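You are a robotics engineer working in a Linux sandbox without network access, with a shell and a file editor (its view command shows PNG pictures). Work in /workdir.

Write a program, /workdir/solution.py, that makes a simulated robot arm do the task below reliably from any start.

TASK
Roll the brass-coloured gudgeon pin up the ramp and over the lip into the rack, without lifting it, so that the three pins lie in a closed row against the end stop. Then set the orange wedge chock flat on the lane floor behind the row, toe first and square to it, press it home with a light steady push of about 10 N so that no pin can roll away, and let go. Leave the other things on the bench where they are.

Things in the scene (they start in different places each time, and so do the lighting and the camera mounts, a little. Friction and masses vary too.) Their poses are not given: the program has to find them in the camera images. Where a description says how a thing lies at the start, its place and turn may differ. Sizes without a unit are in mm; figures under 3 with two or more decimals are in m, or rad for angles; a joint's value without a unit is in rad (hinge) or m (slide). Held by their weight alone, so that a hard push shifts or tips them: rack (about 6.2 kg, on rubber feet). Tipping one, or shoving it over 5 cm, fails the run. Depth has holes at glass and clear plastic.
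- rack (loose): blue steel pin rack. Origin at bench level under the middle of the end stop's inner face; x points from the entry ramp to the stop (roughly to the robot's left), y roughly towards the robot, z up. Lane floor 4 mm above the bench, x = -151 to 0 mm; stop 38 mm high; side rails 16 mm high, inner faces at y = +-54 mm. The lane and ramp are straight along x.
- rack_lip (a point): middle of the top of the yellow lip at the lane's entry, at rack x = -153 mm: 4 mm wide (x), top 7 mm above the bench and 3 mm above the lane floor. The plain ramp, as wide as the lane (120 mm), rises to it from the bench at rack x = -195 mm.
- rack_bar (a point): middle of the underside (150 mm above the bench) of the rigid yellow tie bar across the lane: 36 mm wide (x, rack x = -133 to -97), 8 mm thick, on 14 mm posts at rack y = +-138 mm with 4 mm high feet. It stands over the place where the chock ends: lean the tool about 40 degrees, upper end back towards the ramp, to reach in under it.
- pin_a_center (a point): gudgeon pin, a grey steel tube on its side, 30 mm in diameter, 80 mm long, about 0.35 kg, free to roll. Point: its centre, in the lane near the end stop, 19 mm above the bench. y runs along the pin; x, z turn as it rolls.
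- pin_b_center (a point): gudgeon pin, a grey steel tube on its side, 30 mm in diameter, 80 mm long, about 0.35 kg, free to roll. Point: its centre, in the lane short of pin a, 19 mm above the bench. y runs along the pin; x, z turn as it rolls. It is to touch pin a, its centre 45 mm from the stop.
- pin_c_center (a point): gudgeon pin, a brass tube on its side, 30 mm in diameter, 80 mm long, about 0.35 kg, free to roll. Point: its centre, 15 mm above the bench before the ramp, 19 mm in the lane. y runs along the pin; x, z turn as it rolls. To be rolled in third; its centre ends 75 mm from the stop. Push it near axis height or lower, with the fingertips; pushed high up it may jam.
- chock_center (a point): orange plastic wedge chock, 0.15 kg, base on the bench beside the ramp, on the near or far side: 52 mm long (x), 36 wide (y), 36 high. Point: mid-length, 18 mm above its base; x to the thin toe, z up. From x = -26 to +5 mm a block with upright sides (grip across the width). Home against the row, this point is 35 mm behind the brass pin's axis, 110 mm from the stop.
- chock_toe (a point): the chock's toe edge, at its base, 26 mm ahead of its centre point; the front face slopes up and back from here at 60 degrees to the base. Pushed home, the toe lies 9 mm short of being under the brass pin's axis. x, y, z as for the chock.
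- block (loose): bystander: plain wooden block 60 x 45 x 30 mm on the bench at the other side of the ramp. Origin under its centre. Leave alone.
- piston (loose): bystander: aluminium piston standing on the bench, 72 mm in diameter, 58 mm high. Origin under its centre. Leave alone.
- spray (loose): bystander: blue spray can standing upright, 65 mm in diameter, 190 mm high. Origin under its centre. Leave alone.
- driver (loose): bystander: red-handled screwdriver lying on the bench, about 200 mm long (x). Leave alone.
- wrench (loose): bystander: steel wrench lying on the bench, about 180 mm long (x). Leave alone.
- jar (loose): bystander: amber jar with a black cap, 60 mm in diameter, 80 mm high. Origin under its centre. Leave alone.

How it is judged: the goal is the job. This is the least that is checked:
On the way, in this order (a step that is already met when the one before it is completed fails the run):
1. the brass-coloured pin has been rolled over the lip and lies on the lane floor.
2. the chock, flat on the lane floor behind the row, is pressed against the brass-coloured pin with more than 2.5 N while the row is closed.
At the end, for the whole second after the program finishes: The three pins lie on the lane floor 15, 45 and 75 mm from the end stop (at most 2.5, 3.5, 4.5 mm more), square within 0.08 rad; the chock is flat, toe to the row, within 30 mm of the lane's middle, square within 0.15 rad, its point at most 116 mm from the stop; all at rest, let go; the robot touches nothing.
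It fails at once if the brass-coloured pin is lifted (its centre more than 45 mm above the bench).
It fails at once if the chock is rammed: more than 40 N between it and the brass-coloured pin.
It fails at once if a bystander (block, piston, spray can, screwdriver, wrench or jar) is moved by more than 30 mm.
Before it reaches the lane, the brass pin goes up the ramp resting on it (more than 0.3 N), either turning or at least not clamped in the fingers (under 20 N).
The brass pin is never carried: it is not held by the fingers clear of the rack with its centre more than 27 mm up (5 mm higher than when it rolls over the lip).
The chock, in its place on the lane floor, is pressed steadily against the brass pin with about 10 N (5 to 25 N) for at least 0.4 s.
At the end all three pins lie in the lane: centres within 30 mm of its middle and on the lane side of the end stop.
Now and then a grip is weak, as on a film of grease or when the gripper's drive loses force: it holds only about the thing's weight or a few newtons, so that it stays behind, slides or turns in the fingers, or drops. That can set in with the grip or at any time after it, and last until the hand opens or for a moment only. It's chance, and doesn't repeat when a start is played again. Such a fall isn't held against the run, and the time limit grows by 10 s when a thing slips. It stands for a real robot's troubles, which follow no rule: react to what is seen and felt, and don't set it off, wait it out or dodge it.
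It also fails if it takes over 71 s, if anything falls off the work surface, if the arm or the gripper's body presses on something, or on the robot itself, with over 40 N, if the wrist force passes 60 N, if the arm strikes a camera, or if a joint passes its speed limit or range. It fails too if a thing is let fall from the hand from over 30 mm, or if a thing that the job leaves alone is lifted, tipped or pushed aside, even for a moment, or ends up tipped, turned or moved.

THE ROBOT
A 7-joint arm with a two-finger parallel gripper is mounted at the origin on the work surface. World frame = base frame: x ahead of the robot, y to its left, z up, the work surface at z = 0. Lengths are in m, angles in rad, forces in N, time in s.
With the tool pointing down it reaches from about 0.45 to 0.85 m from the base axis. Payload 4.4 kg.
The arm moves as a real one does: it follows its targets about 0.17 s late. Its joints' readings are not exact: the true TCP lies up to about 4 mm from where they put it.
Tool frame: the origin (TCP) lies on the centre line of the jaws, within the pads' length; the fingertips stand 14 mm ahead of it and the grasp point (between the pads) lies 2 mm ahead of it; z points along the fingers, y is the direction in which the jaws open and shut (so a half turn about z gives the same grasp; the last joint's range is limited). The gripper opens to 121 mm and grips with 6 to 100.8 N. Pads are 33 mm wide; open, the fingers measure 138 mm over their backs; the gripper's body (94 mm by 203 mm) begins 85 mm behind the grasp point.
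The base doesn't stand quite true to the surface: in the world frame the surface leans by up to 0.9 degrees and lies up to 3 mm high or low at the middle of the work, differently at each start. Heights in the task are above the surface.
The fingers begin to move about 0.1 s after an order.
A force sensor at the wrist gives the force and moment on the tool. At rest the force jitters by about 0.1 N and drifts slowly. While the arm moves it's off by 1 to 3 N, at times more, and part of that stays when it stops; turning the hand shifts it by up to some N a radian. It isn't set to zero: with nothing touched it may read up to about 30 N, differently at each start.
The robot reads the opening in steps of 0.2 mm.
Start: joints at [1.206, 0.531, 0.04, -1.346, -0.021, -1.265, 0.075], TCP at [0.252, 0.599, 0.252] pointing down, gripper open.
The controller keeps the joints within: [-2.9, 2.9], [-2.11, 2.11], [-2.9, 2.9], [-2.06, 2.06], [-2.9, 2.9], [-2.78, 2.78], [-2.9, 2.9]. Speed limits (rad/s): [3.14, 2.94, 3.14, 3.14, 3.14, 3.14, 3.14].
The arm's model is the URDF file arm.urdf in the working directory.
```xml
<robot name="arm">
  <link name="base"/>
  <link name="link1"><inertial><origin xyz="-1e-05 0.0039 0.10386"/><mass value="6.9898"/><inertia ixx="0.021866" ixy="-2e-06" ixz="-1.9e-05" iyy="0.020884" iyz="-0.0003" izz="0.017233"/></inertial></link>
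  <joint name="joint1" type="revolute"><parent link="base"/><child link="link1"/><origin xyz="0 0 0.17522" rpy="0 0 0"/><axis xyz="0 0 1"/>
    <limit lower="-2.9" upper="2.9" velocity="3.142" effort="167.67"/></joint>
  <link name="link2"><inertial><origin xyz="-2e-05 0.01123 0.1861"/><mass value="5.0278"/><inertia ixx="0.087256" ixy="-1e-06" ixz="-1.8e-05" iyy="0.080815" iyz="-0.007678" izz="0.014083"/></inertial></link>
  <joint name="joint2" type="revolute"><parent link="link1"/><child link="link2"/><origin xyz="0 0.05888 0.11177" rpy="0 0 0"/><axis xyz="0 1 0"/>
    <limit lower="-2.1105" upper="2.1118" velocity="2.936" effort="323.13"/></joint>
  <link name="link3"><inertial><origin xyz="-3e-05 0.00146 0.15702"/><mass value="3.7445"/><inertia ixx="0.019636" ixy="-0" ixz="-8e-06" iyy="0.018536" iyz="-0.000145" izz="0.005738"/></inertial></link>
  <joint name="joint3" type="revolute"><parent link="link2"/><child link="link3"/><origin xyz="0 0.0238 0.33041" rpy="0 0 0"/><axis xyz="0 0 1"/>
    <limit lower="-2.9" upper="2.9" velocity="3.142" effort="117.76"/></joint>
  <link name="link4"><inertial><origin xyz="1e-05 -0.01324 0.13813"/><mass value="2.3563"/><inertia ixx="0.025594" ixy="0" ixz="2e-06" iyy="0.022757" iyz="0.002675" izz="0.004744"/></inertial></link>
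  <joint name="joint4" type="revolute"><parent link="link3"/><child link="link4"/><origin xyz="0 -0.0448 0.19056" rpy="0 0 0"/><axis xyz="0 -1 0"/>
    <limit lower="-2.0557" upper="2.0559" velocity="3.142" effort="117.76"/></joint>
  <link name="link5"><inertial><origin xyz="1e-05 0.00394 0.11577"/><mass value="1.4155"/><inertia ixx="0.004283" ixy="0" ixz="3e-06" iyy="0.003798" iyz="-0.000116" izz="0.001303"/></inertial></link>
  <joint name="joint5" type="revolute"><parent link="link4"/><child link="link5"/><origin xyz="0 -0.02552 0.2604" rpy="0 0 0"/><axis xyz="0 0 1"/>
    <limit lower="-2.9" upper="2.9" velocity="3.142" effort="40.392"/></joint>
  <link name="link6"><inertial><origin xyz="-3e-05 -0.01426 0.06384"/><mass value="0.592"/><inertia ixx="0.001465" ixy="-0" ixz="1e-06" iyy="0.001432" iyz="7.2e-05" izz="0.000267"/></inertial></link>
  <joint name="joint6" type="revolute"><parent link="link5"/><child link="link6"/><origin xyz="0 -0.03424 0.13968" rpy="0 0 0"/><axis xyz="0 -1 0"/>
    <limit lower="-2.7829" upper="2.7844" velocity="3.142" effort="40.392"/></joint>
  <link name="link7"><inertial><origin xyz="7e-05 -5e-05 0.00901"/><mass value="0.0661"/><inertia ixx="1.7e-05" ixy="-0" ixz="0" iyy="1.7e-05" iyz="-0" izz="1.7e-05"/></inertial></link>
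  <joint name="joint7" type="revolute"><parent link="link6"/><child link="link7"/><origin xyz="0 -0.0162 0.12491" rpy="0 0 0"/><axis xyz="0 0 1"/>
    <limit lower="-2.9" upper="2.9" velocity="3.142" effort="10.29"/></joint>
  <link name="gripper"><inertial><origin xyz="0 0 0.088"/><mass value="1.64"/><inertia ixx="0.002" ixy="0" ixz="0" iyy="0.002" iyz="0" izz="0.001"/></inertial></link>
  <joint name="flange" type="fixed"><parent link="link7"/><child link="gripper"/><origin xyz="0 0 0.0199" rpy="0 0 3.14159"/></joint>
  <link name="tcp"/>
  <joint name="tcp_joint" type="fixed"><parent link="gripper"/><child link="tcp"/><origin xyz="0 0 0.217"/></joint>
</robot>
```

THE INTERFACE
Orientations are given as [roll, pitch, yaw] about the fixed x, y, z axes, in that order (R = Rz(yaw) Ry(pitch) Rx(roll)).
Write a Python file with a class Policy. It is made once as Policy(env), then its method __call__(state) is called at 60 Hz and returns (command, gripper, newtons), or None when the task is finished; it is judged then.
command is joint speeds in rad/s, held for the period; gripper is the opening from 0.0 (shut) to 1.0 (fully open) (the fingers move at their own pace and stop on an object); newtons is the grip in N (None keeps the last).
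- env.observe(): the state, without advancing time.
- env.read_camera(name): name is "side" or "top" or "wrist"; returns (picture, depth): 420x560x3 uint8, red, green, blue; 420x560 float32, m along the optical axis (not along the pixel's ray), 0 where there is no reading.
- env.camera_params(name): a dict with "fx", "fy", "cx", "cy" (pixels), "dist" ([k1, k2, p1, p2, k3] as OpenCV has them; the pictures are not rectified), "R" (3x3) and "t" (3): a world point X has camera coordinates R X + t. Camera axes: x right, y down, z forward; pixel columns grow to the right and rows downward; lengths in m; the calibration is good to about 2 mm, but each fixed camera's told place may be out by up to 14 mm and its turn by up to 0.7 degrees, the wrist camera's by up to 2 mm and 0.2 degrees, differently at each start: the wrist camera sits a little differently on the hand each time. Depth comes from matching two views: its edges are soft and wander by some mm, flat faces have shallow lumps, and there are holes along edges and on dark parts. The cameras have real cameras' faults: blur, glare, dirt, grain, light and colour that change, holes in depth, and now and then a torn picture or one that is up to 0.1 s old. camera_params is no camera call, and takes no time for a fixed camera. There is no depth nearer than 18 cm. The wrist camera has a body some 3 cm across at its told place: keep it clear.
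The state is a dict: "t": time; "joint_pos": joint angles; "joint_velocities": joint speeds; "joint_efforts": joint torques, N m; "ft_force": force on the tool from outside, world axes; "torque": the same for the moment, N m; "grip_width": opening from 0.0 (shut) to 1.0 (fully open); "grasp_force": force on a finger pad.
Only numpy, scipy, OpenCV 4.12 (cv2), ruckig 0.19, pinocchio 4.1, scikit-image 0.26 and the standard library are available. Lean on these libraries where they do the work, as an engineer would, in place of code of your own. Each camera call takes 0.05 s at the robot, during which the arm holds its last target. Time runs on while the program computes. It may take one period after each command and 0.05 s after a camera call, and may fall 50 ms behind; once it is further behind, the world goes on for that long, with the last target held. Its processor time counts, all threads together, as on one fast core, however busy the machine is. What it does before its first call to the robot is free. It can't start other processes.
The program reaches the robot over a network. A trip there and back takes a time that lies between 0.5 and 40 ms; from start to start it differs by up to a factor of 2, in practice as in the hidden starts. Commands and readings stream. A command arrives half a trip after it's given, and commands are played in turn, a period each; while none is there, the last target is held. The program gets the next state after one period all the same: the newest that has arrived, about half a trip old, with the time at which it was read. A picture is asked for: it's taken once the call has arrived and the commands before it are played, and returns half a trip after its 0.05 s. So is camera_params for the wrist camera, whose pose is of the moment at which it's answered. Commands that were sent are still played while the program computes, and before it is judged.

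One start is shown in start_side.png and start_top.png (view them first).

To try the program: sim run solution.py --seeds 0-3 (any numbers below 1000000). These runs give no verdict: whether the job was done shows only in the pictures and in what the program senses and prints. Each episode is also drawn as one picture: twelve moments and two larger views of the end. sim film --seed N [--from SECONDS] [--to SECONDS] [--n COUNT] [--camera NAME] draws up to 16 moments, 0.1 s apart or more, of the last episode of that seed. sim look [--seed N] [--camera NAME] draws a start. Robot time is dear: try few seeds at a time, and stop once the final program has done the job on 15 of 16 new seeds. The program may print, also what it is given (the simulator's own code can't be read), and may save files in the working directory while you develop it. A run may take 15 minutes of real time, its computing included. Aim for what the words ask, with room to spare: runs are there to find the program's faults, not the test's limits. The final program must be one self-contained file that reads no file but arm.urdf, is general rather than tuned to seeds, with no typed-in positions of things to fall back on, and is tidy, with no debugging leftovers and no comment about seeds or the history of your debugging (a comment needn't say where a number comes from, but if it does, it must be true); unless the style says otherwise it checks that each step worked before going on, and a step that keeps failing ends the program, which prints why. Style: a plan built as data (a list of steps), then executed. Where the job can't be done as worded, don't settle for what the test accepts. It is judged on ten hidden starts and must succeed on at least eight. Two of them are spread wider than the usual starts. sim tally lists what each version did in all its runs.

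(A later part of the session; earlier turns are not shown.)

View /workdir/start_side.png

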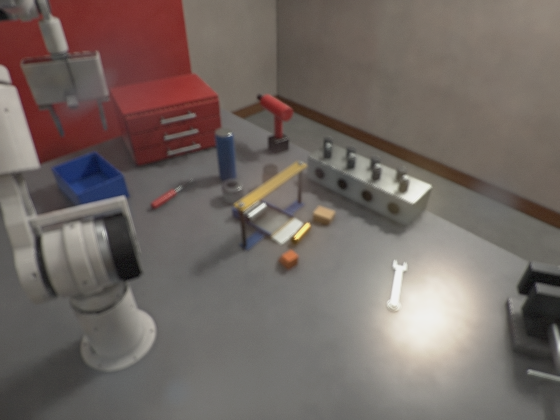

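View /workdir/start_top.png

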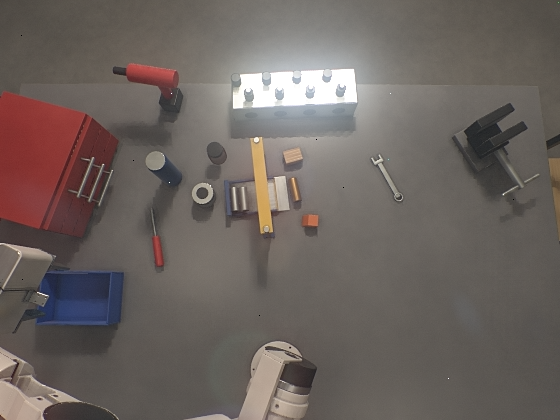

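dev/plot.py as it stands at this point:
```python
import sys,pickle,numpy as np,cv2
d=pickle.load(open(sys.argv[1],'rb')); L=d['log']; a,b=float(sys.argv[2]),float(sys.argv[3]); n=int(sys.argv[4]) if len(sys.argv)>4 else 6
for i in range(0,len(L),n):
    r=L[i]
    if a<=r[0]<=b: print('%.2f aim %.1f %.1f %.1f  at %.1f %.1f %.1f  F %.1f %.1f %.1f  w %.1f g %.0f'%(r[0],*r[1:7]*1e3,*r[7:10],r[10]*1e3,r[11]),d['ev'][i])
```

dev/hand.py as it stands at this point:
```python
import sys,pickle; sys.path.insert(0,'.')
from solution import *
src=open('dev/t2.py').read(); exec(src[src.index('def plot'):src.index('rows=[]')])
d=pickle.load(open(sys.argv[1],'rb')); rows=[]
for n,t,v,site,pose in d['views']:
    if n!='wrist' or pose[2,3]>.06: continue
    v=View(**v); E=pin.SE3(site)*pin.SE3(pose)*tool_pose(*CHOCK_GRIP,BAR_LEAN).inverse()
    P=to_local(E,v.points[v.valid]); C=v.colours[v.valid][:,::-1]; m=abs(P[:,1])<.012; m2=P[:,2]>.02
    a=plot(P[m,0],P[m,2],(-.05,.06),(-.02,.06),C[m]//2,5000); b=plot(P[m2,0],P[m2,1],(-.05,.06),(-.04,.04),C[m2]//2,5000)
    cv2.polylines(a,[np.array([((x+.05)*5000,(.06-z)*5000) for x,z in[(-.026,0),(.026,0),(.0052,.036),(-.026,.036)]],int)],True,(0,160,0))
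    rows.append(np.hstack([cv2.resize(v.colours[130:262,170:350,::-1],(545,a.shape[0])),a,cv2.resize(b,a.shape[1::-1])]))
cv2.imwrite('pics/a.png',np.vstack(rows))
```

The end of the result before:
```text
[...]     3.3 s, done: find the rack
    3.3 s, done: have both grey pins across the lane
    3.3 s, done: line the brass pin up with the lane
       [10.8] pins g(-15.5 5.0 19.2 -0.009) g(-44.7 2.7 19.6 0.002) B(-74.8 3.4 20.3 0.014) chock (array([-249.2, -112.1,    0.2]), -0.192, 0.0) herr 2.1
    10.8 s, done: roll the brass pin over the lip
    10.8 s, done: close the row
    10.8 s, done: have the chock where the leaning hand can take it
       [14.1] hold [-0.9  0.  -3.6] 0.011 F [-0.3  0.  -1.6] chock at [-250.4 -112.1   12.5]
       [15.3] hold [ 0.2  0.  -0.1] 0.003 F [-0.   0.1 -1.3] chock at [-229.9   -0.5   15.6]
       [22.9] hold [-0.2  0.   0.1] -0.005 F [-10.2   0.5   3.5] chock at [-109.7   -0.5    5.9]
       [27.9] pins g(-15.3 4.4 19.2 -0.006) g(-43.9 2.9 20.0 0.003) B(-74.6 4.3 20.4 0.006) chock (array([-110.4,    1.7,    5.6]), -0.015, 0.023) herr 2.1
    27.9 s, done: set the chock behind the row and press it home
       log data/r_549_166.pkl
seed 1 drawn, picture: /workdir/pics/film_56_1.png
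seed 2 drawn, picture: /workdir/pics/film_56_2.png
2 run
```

```bash
cd /workdir; python dev/plot.py data/r_549_166.pkl 16.5 27 9;  python dev/plot.py data/r_503_11.pkl 5 24 14; sim film --seed 14 --from 5 --to 23.5 --n 16 --camera wrist; python dev/hand.py data/r_538_138.pkl; sim tally
```

View /workdir/pics/a.png

```text
16.64 aim -129.6 -0.0 46.1  at -141.4 -0.2 46.4  F 0.1 0.1 -1.7  w 35.7 g 50 chock_row/carry/move/follow
16.79 aim -129.3 -0.0 45.3  at -131.0 0.1 46.4  F 0.4 0.4 -1.5  w 35.7 g 50 chock_row/carry/move/follow
16.94 aim -129.3 0.0 43.1  at -129.5 -0.5 46.2  F -0.1 0.0 -0.8  w 35.7 g 50 chock_row/carry/move/follow
17.09 aim -129.3 0.0 43.1  at -130.0 -0.3 44.1  F -0.2 -0.1 -1.6  w 35.7 g 50 chock_row/touch/settle/wait
17.24 aim -129.3 0.0 43.1  at -129.9 -0.2 43.5  F -0.0 0.2 -1.6  w 35.7 g 50 chock_row/touch/settle/wait
17.39 aim -129.3 -0.0 42.2  at -129.6 -0.2 43.5  F -0.0 0.1 0.2  w 35.7 g 50 chock_row/touch/move/follow
17.54 aim -129.3 -0.0 41.2  at -129.5 -0.1 42.8  F -0.1 -0.1 -0.1  w 35.7 g 50 chock_row/touch/move/follow
17.69 aim -129.3 -0.0 40.1  at -129.4 0.1 41.6  F -0.2 -0.1 -0.0  w 35.7 g 50 chock_row/touch/move/follow
17.84 aim -129.3 -0.0 39.1  at -129.3 0.2 40.5  F 0.1 -0.1 0.1  w 35.7 g 50 chock_row/touch/move/follow
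17.99 aim -129.3 -0.0 38.0  at -129.3 0.3 39.5  F -0.2 0.1 0.2  w 35.7 g 50 chock_row/touch/move/follow
18.14 aim -129.3 -0.0 37.0  at -129.4 0.0 38.5  F 0.0 -0.1 0.2  w 35.7 g 50 chock_row/touch/move/follow
18.29 aim -129.3 -0.0 35.9  at -129.4 -0.1 37.5  F 0.1 -0.3 0.4  w 35.7 g 50 chock_row/touch/move/follow
18.44 aim -129.3 -0.0 35.2  at -129.3 -0.2 36.7  F -0.6 0.7 7.3  w 35.7 g 50 chock_row/touch/move/follow
18.59 aim -129.3 -0.0 36.3  at -129.2 -0.4 36.7  F -0.7 1.1 9.6  w 35.7 g 50 chock_row/touch/move/follow
18.74 aim -128.5 -0.0 36.5  at -129.1 -0.4 36.7  F 0.0 0.4 6.5  w 35.7 g 50 chock_row/press
18.89 aim -127.7 -0.0 36.6  at -128.9 -0.5 36.7  F -0.8 0.2 5.9  w 35.7 g 50 chock_row/press
19.04 aim -127.0 -0.0 36.6  at -128.2 -0.6 36.7  F -0.5 0.0 2.8  w 35.7 g 50 chock_row/press
19.19 aim -126.1 -0.0 36.6  at -127.2 -0.5 36.7  F -0.0 0.0 1.0  w 35.7 g 50 chock_row/press
19.34 aim -125.3 -0.0 36.5  at -126.3 -0.2 36.7  F -0.2 -0.1 1.3  w 35.7 g 50 chock_row/press
19.49 aim -124.5 -0.0 36.5  at -125.5 -0.1 36.7  F -0.2 -0.2 1.2  w 35.7 g 50 chock_row/press
19.64 aim -123.7 -0.0 36.4  at -124.7 -0.1 36.7  F -0.3 0.0 0.8  w 35.7 g 50 chock_row/press
19.79 aim -122.9 -0.0 36.3  at -123.9 -0.1 36.7  F -0.3 -0.1 1.2  w 35.7 g 50 chock_row/press
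19.94 aim -122.1 -0.0 36.2  at -123.1 -0.2 36.7  F -0.2 -0.0 0.8  w 35.7 g 50 chock_row/press
20.09 aim -121.3 -0.0 36.2  at -122.3 -0.2 36.7  F -0.3 -0.1 1.0  w 35.7 g 50 chock_row/press
20.24 aim -120.5 -0.0 36.1  at -121.5 -0.2 36.7  F -0.1 -0.0 0.8  w 35.7 g 50 chock_row/press
20.39 aim -119.8 -0.0 36.0  at -121.2 -0.3 36.6  F -2.4 0.4 3.1  w 35.7 g 50 chock_row/press
20.54 aim -119.3 -0.0 36.1  at -121.1 -0.3 36.6  F -5.0 0.6 5.6  w 35.7 g 50 chock_row/press
20.69 aim -118.9 -0.0 36.2  at -121.0 -0.3 36.6  F -6.8 0.8 7.4  w 35.7 g 50 chock_row/press
20.84 aim -118.6 -0.0 36.4  at -120.9 -0.4 36.6  F -7.6 1.0 8.2  w 35.7 g 50 chock_row/press
20.99 aim -118.4 -0.0 36.6  at -120.9 -0.4 36.6  F -8.2 0.8 8.3  w 35.7 g 50 chock_row/press
21.14 aim -118.2 -0.0 36.8  at -120.9 -0.4 36.6  F -8.3 0.7 7.7  w 35.7 g 50 chock_row/press
21.29 aim -118.0 -0.0 37.0  at -120.9 -0.4 36.6  F -8.3 0.6 6.6  w 35.7 g 50 chock_row/press
21.44 aim -117.8 -0.0 37.1  at -120.8 -0.4 36.6  F -8.6 0.5 5.7  w 35.7 g 50 chock_row/press
21.59 aim -117.6 -0.0 37.2  at -120.8 -0.4 36.6  F -8.8 0.6 5.1  w 35.7 g 50 chock_row/press
21.74 aim -117.4 -0.0 37.2  at -120.8 -0.4 36.6  F -9.0 0.3 4.7  w 35.7 g 50 chock_row/press
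21.89 aim -117.3 -0.0 37.3  at -120.8 -0.4 36.6  F -9.2 0.2 4.8  w 35.7 g 50 chock_row/press
22.04 aim -117.2 -0.0 37.4  at -120.7 -0.4 36.6  F -9.6 0.4 4.3  w 35.7 g 50 chock_row/press
22.19 aim -117.1 -0.0 37.4  at -120.7 -0.4 36.6  F -9.7 0.4 4.1  w 35.7 g 50 chock_row/press
22.34 aim -117.0 -0.0 37.4  at -120.7 -0.4 36.6  F -9.8 0.3 4.1  w 35.7 g 50 chock_row/press
22.49 aim -116.9 -0.0 37.5  at -120.7 -0.4 36.6  F -10.0 0.4 4.0  w 35.7 g 50 chock_row/press
22.64 aim -116.9 -0.0 37.5  at -120.7 -0.4 36.6  F -10.1 0.4 3.7  w 35.7 g 50 chock_row/seen_hold/check_hold/settle/wait
22.79 aim -116.9 -0.0 37.5  at -120.7 -0.4 36.6  F -10.3 0.4 3.7  w 35.7 g 50 chock_row/seen_hold/check_hold/settle/wait
22.99 aim -117.1 -0.0 37.5  at -120.7 -0.4 36.6  F -10.1 0.4 3.5  w 35.7 g 50 chock_row/press
23.14 aim -117.6 -0.0 37.5  at -120.7 -0.4 36.6  F -9.0 0.7 2.9  w 35.7 g 50 chock_row/press
23.29 aim -118.0 -0.0 37.5  at -120.7 -0.4 36.6  F -7.1 1.1 1.5  w 35.7 g 50 chock_row/press
23.44 aim -118.3 -0.0 37.4  at -120.8 -0.4 36.6  F -5.9 0.6 -1.0  w 35.7 g 50 chock_row/press
23.59 aim -118.5 -0.0 37.2  at -120.8 -0.4 36.6  F -5.9 -0.3 -0.2  w 35.7 g 50 chock_row/press
23.74 aim -118.8 -0.0 37.1  at -120.8 -0.3 36.6  F -5.9 -0.5 0.7  w 35.7 g 50 chock_row/press
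23.89 aim -119.0 -0.0 37.1  at -120.8 -0.3 36.6  F -5.7 -0.7 1.3  w 35.7 g 50 chock_row/press
24.04 aim -119.3 -0.0 37.0  at -120.8 -0.3 36.6  F -5.3 -0.6 1.4  w 35.7 g 50 chock_row/press
24.19 aim -119.5 -0.0 36.9  at -120.9 -0.3 36.6  F -5.3 -1.0 1.2  w 35.7 g 50 chock_row/press
24.34 aim -119.7 -0.0 36.9  at -120.9 -0.3 36.6  F -5.2 -0.8 1.4  w 35.7 g 50 chock_row/press
24.49 aim -119.9 -0.0 36.8  at -120.9 -0.3 36.6  F -5.1 -1.1 1.7  w 35.7 g 50 chock_row/press
24.64 aim -120.1 -0.0 36.8  at -120.9 -0.3 36.6  F -5.2 -1.0 1.7  w 35.7 g 50 chock_row/press
24.79 aim -120.3 -0.0 36.7  at -120.9 -0.3 36.6  F -5.1 -1.1 1.7  w 35.7 g 50 chock_row/press
24.94 aim -120.5 -0.0 36.7  at -120.9 -0.3 36.6  F -5.1 -1.1 1.6  w 35.7 g 50 chock_row/press
25.09 aim -120.7 -0.0 36.6  at -120.9 -0.3 36.6  F -5.3 -1.2 1.6  w 35.7 g 50 chock_row/press
25.24 aim -120.9 -0.0 36.6  at -120.9 -0.3 36.6  F -5.1 -1.2 1.5  w 35.7 g 50 chock_row/press
25.39 aim -121.1 -0.0 36.5  at -121.0 -0.3 36.6  F -5.0 -1.3 1.2  w 35.7 g 50 chock_row/press
25.54 aim -121.2 -0.0 36.4  at -121.0 -0.1 36.6  F -4.7 -1.1 0.8  w 35.7 g 50 chock_row/press
25.69 aim -121.4 -0.0 36.3  at -121.1 -0.0 36.7  F -4.3 -1.0 0.5  w 35.7 g 50 chock_row/press
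25.84 aim -121.4 -0.0 36.3  at -121.0 0.1 36.7  F -2.8 -0.4 0.8  w 36.4 g 0 chock_row/let_go/set_fingers/wait
25.99 aim -121.4 -0.0 36.3  at -120.3 0.2 37.3  F -0.4 -0.2 1.5  w 48.8 g 0 chock_row/let_go/set_fingers/wait
26.14 aim -124.6 0.0 39.5  at -120.4 0.1 37.2  F -0.4 -0.0 1.4  w 50.0 g 0 chock_row/withdraw/move/follow
26.29 aim -140.8 0.0 55.7  at -123.4 -0.1 39.5  F 0.7 0.2 0.2  w 50.0 g 0 chock_row/withdraw/move/follow
26.44 aim -159.8 0.0 74.7  at -137.7 0.1 53.2  F 0.5 -0.3 1.0  w 50.0 g 0 chock_row/withdraw/move/follow
26.59 aim -166.3 -0.0 81.2  at -156.5 -0.7 71.1  F -0.9 -0.3 1.8  w 50.0 g 0 chock_row/withdraw/move/follow
26.74 aim -167.7 -0.0 81.6  at -165.4 -0.7 80.1  F -1.0 0.0 1.9  w 50.0 g 0 look/move/follow
26.89 aim -184.0 0.0 85.9  at -167.3 0.0 81.6  F 0.4 0.0 1.2  w 45.4 g 0 look/move/follow
5.30 aim -335.6 -0.7 154.9  at -345.1 -0.7 159.6  F 0.3 -0.4 -0.1  w 114.4 g 0 turn_grey_pin/fetch_pin_out/move/follow
5.53 aim -283.7 -0.4 128.2  at -325.4 -1.2 151.3  F -0.2 -0.0 0.8  w 77.3 g 0 turn_grey_pin/fetch_pin_out/move/follow
5.77 aim -220.6 -0.1 95.6  at -268.6 -1.5 120.6  F 0.5 -0.4 0.8  w 43.9 g 0 turn_grey_pin/fetch_pin_out/move/follow
6.00 aim -200.1 -0.0 85.0  at -215.4 -0.1 91.1  F 1.4 0.3 -1.5  w 41.9 g 0 turn_grey_pin/fetch_pin_out/move/follow
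6.23 aim -192.8 1.5 82.0  at -201.6 -0.2 85.7  F 0.4 -0.7 -0.2  w 41.9 g 0 turn_grey_pin/fetch_pin_out/take/move/follow
6.47 aim -152.3 10.2 65.1  at -183.7 2.1 78.8  F -0.1 -1.1 0.5  w 41.9 g 0 turn_grey_pin/fetch_pin_out/take/move/follow
6.70 aim -133.0 14.3 57.1  at -145.7 10.7 64.1  F 1.9 -0.5 -0.1  w 41.9 g 0 turn_grey_pin/fetch_pin_out/take/move/follow
6.93 aim -132.8 14.3 56.9  at -134.2 13.7 58.4  F 0.8 -0.0 -0.5  w 41.9 g 0 turn_grey_pin/fetch_pin_out/take/move/follow
7.17 aim -120.8 14.3 44.9  at -132.6 14.0 55.7  F -0.2 -0.4 0.5  w 41.9 g 0 turn_grey_pin/fetch_pin_out/take/move/follow
7.40 aim -108.2 14.3 32.3  at -118.3 14.3 41.8  F 0.4 -0.3 0.0  w 41.9 g 0 turn_grey_pin/fetch_pin_out/take/move/follow
7.63 aim -108.0 14.3 32.1  at -108.7 14.0 33.0  F 1.1 -0.0 -0.6  w 41.9 g 0 turn_grey_pin/fetch_pin_out/take/settle/wait
7.87 aim -108.0 14.3 32.1  at -108.6 13.9 32.4  F 0.5 -0.0 -0.1  w 41.9 g 0 turn_grey_pin/fetch_pin_out/take/set_fingers/wait
8.10 aim -108.0 14.3 32.1  at -108.5 13.8 32.4  F 0.2 -0.2 1.1  w 29.0 g 60 turn_grey_pin/fetch_pin_out/take/set_fingers/wait
8.33 aim -113.7 8.8 38.9  at -108.6 13.8 32.5  F 1.1 0.3 -2.6  w 29.0 g 60 turn_grey_pin/fetch_pin_out/carry/move/follow
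8.57 aim -122.9 0.1 50.0  at -117.4 5.7 42.6  F 0.1 -0.3 -4.4  w 29.0 g 60 turn_grey_pin/fetch_pin_out/carry/move/follow
8.80 aim -130.2 0.0 53.3  at -122.8 -0.4 49.6  F 0.6 -0.7 -3.8  w 29.0 g 60 turn_grey_pin/fetch_pin_out/carry/move/follow
9.03 aim -173.4 0.0 72.9  at -138.4 -0.7 58.0  F 2.4 -0.6 -4.9  w 29.0 g 60 turn_grey_pin/fetch_pin_out/carry/move/follow
9.27 aim -199.6 0.0 84.8  at -182.1 -0.8 77.1  F -0.4 0.1 -3.5  w 29.0 g 60 turn_grey_pin/fetch_pin_out/carry/move/follow
9.50 aim -202.4 0.2 84.8  at -199.3 -0.1 84.7  F 0.0 -0.4 -3.6  w 29.0 g 60 turn_grey_pin/fetch_pin_out/carry/move/follow
9.73 aim -226.2 1.8 83.1  at -205.0 -2.0 85.1  F 1.8 -1.6 -3.7  w 29.0 g 60 turn_grey_pin/fetch_pin_out/carry/move/follow
9.97 aim -257.4 4.0 80.8  at -232.5 1.6 82.3  F 0.3 -0.1 -4.6  w 29.0 g 60 turn_grey_pin/fetch_pin_out/carry/move/follow
10.20 aim -288.6 6.2 78.6  at -264.1 4.5 80.1  F 1.1 -0.5 -4.6  w 29.0 g 60 turn_grey_pin/fetch_pin_out/carry/move/follow
10.43 aim -313.7 8.0 76.7  at -295.1 6.9 77.9  F -0.3 -0.2 -4.0  w 29.0 g 60 turn_grey_pin/fetch_pin_out/carry/move/follow
10.67 aim -316.9 8.2 76.1  at -315.2 9.4 76.9  F 0.1 0.3 -4.1  w 29.0 g 60 turn_grey_pin/fetch_pin_out/set_down/carry/move/follow
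10.90 aim -316.9 8.2 57.7  at -317.5 7.5 74.5  F 0.9 -0.5 -2.6  w 29.0 g 60 turn_grey_pin/fetch_pin_out/set_down/carry/move/follow
11.13 aim -316.9 8.2 34.9  at -317.3 8.3 52.7  F 0.5 -0.4 -3.5  w 29.0 g 60 turn_grey_pin/fetch_pin_out/set_down/carry/move/follow
11.37 aim -316.9 8.2 30.5  at -316.9 8.4 32.9  F 0.5 -0.6 -4.8  w 29.0 g 60 turn_grey_pin/fetch_pin_out/set_down/touch/settle/wait
11.60 aim -316.9 8.2 30.5  at -317.2 8.2 31.0  F 0.4 -0.4 -3.8  w 29.0 g 60 turn_grey_pin/fetch_pin_out/set_down/touch/settle/wait
11.83 aim -316.9 8.2 29.1  at -317.4 8.1 30.9  F -0.0 0.1 -0.2  w 29.0 g 60 turn_grey_pin/fetch_pin_out/set_down/touch/move/follow
12.07 aim -316.9 8.2 27.4  at -317.5 8.0 29.7  F 0.1 0.1 -0.2  w 29.0 g 60 turn_grey_pin/fetch_pin_out/set_down/touch/move/follow
12.30 aim -316.9 8.2 25.8  at -317.3 8.1 27.6  F 0.2 -0.1 -0.0  w 29.0 g 60 turn_grey_pin/fetch_pin_out/set_down/touch/move/follow
12.53 aim -316.9 8.2 24.2  at -317.2 8.0 26.3  F -0.1 0.4 2.3  w 29.0 g 60 turn_grey_pin/fetch_pin_out/set_down/touch/move/follow
12.77 aim -316.9 8.2 25.4  at -317.3 7.6 25.9  F 0.2 1.1 6.8  w 29.0 g 60 turn_grey_pin/fetch_pin_out/set_down/let_go/set_fingers/wait
13.00 aim -316.9 8.2 25.4  at -317.6 7.7 25.7  F 0.2 0.1 3.8  w 42.6 g 0 turn_grey_pin/fetch_pin_out/set_down/let_go/set_fingers/wait
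13.23 aim -316.9 8.2 37.6  at -317.7 7.8 25.9  F 0.3 0.1 3.2  w 43.9 g 0 turn_grey_pin/fetch_pin_out/withdraw/move/follow
13.47 aim -316.9 8.2 68.2  at -317.3 8.4 46.2  F -0.7 0.5 3.2  w 44.1 g 0 turn_grey_pin/fetch_pin_out/withdraw/move/follow
13.70 aim -317.0 8.2 70.8  at -318.3 7.6 70.5  F -0.3 -0.2 4.6  w 44.1 g 0 turn_grey_pin/look/move/follow
13.93 aim -320.9 7.0 83.1  at -318.0 9.0 72.0  F 0.2 0.4 2.5  w 71.3 g 0 turn_grey_pin/look/move/follow
14.17 aim -330.3 4.3 113.2  at -323.4 8.4 87.7  F -0.5 0.5 2.4  w 109.6 g 0 turn_grey_pin/look/move/follow
14.40 aim -340.2 1.4 144.7  at -332.9 4.4 119.2  F -0.3 -0.4 3.4  w 120.9 g 0 turn_grey_pin/look/move/follow
14.63 aim -344.7 0.1 159.1  at -339.6 -0.6 148.6  F -0.4 0.1 3.9  w 121.1 g 0 turn_grey_pin/look/move/follow
14.87 aim -345.0 -0.0 160.0  at -343.6 -2.4 160.5  F -0.1 -0.5 4.3  w 121.1 g 0 turn_grey_pin/look/settle/wait
15.28 aim -345.0 0.1 159.9  at -345.5 0.1 160.3  F -0.6 0.2 3.7  w 121.1 g 0 turn_grey_pin/lay_pin_in/take/move/follow
15.51 aim -341.0 -0.3 150.4  at -345.5 0.7 160.4  F -0.5 0.5 4.2  w 105.0 g 0 turn_grey_pin/lay_pin_in/take/move/follow
15.74 aim -327.6 -1.5 118.2  at -339.3 -0.3 146.6  F 0.3 1.2 4.4  w 100.1 g 0 turn_grey_pin/lay_pin_in/take/move/follow
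15.97 aim -314.2 -2.8 86.0  at -324.9 -1.9 110.9  F -0.1 0.7 3.7  w 99.9 g 0 turn_grey_pin/lay_pin_in/take/move/follow
16.21 aim -310.2 -3.2 76.4  at -312.4 -3.6 81.2  F -0.0 -0.4 2.2  w 99.9 g 0 turn_grey_pin/lay_pin_in/take/move/follow
16.44 aim -310.2 -3.2 76.2  at -310.6 -3.2 76.4  F -0.3 0.1 3.6  w 99.9 g 0 turn_grey_pin/lay_pin_in/take/move/follow
16.68 aim -310.2 -3.2 59.2  at -311.6 -3.2 76.1  F 0.0 0.1 4.6  w 99.9 g 0 turn_grey_pin/lay_pin_in/take/move/follow
16.91 aim -310.2 -3.2 35.9  at -310.7 -3.5 55.1  F -0.7 0.5 4.3  w 99.9 g 0 turn_grey_pin/lay_pin_in/take/move/follow
17.14 aim -310.2 -3.2 26.4  at -310.5 -3.0 32.4  F -0.3 0.4 3.3  w 99.9 g 0 turn_grey_pin/lay_pin_in/take/settle/wait
17.38 aim -310.2 -3.2 26.4  at -310.8 -3.1 27.1  F 0.1 0.2 3.5  w 99.9 g 0 turn_grey_pin/lay_pin_in/take/settle/wait
17.61 aim -310.2 -3.2 26.4  at -310.7 -3.3 26.9  F 0.1 0.3 3.6  w 95.5 g 0 turn_grey_pin/lay_pin_in/take/set_fingers/wait
17.84 aim -310.2 -3.2 26.4  at -310.7 -3.4 26.9  F 0.3 0.5 4.0  w 79.6 g 50 turn_grey_pin/lay_pin_in/carry/move/follow
18.07 aim -310.2 -3.2 43.9  at -310.7 -3.7 27.3  F -0.4 0.0 -1.2  w 79.6 g 50 turn_grey_pin/lay_pin_in/carry/move/follow
18.31 aim -310.2 -3.2 74.8  at -309.9 -3.5 52.8  F -0.2 0.7 -0.5  w 79.6 g 50 turn_grey_pin/lay_pin_in/carry/move/follow
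18.54 aim -308.9 -3.1 76.5  at -311.1 -3.8 76.3  F -0.0 0.0 1.1  w 79.6 g 50 turn_grey_pin/lay_pin_in/carry/move/follow
18.77 aim -284.5 -2.4 78.4  at -305.0 -3.2 76.7  F -0.7 -0.2 -0.1  w 79.6 g 50 turn_grey_pin/lay_pin_in/carry/move/follow
19.01 aim -247.7 -1.4 81.3  at -275.7 -3.0 78.4  F -0.5 0.5 -0.1  w 79.6 g 50 turn_grey_pin/lay_pin_in/carry/move/follow
19.24 aim -212.3 -0.4 84.0  at -239.8 -1.3 81.7  F -0.9 0.3 -0.7  w 79.6 g 50 turn_grey_pin/lay_pin_in/carry/move/follow
19.48 aim -200.0 -0.0 85.0  at -209.2 0.7 84.9  F 0.4 0.8 0.1  w 79.6 g 50 turn_grey_pin/lay_pin_in/carry/move/follow
19.71 aim -190.7 0.0 81.1  at -200.9 -0.1 85.3  F -0.1 -0.1 -0.1  w 79.6 g 50 turn_grey_pin/lay_pin_in/carry/move/follow
19.94 aim -150.1 0.0 64.0  at -182.9 0.1 76.7  F -1.1 -0.1 0.8  w 79.6 g 50 turn_grey_pin/lay_pin_in/carry/move/follow
20.18 aim -126.6 0.0 54.1  at -143.3 -0.2 61.4  F 1.2 0.0 -0.4  w 79.6 g 50 turn_grey_pin/lay_pin_in/carry/move/follow
20.41 aim -123.2 0.0 49.2  at -127.7 -0.5 54.8  F 0.5 0.2 -0.1  w 79.6 g 50 turn_grey_pin/lay_pin_in/set_down/carry/move/follow
20.64 aim -114.4 0.0 36.0  at -122.1 -0.5 45.8  F -0.7 -0.1 0.5  w 79.6 g 50 turn_grey_pin/lay_pin_in/set_down/carry/move/follow
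20.88 aim -114.4 -0.0 36.0  at -114.9 -0.2 36.6  F 0.3 0.2 -0.6  w 79.6 g 50 turn_grey_pin/lay_pin_in/set_down/touch/settle/wait
21.11 aim -114.4 0.0 35.3  at -115.0 -0.4 36.3  F 0.0 0.0 0.1  w 79.6 g 50 turn_grey_pin/lay_pin_in/set_down/touch/move/follow
21.34 aim -114.4 0.0 33.7  at -115.2 -0.3 35.6  F -0.1 -0.1 0.1  w 79.6 g 50 turn_grey_pin/lay_pin_in/set_down/touch/move/follow
21.57 aim -114.4 0.0 32.1  at -114.9 -0.3 33.8  F -0.2 0.1 -0.2  w 79.6 g 50 turn_grey_pin/lay_pin_in/set_down/touch/move/follow
21.81 aim -114.4 0.0 30.4  at -114.8 -0.2 32.1  F -0.3 -0.3 1.0  w 79.6 g 50 turn_grey_pin/lay_pin_in/set_down/touch/move/follow
22.04 aim -114.4 0.0 31.5  at -114.2 -0.4 32.0  F -1.3 0.7 11.6  w 79.6 g 50 turn_grey_pin/lay_pin_in/set_down/let_go/set_fingers/wait
22.27 aim -114.7 0.0 31.8  at -114.2 -0.4 31.9  F -0.0 -0.0 3.8  w 84.7 g 0 turn_grey_pin/lay_pin_in/withdraw/move/follow
22.51 aim -133.8 0.0 50.9  at -116.8 -0.4 34.3  F 0.9 0.3 2.8  w 85.0 g 0 turn_grey_pin/lay_pin_in/withdraw/move/follow
22.74 aim -158.1 0.0 75.2  at -140.8 -0.8 57.9  F -0.4 -0.4 3.4  w 85.0 g 0 turn_grey_pin/lay_pin_in/withdraw/move/follow
22.98 aim -161.4 0.0 77.1  at -158.5 -0.6 75.0  F -0.3 0.0 4.2  w 85.0 g 0 look/move/follow
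23.21 aim -199.8 0.0 87.8  at -167.5 -0.4 79.6  F 1.9 0.2 2.8  w 55.0 g 0 look/move/follow
23.44 aim -277.6 0.0 109.5  at -218.2 -0.3 93.8  F 0.7 1.1 3.2  w 45.1 g 0 look/move/follow
23.68 aim -327.2 0.0 123.4  at -292.2 -0.1 114.3  F -0.9 -0.5 3.9  w 45.1 g 0 look/move/follow
23.91 aim -333.0 0.0 125.0  at -329.8 0.6 124.4  F -1.2 0.0 4.8  w 45.1 g 0 look/settle/wait
picture: /workdir/pics/part_0_14.png
version 1, dev/grab.py: 12 runs, on seeds 0-11; peak wrist force 0 N, highest fall 0 mm, largest shift of a thing to be left alone 0 mm
version 2, dev/grab2.py: 4 runs, on seeds 11-14; peak wrist force 1 N, highest fall 0 mm, largest shift of a thing to be left alone 0 mm
version 3, dev/grab3.py: 36 runs, on seeds 15-50; peak wrist force 0 N, highest fall 0 mm, largest shift of a thing to be left alone 0 mm
version 4, dev/logged.py: 1 runs, on seeds 13; peak wrist force 18 N, highest fall 2 mm, largest shift of a thing to be left alone 0 mm
version 5, dev/logged.py: 3 runs, on seeds 1-2,14; peak wrist force 13 N, highest fall 2 mm, largest shift of a thing to be left alone 0 mm
The program as it stands hasn't run.
```

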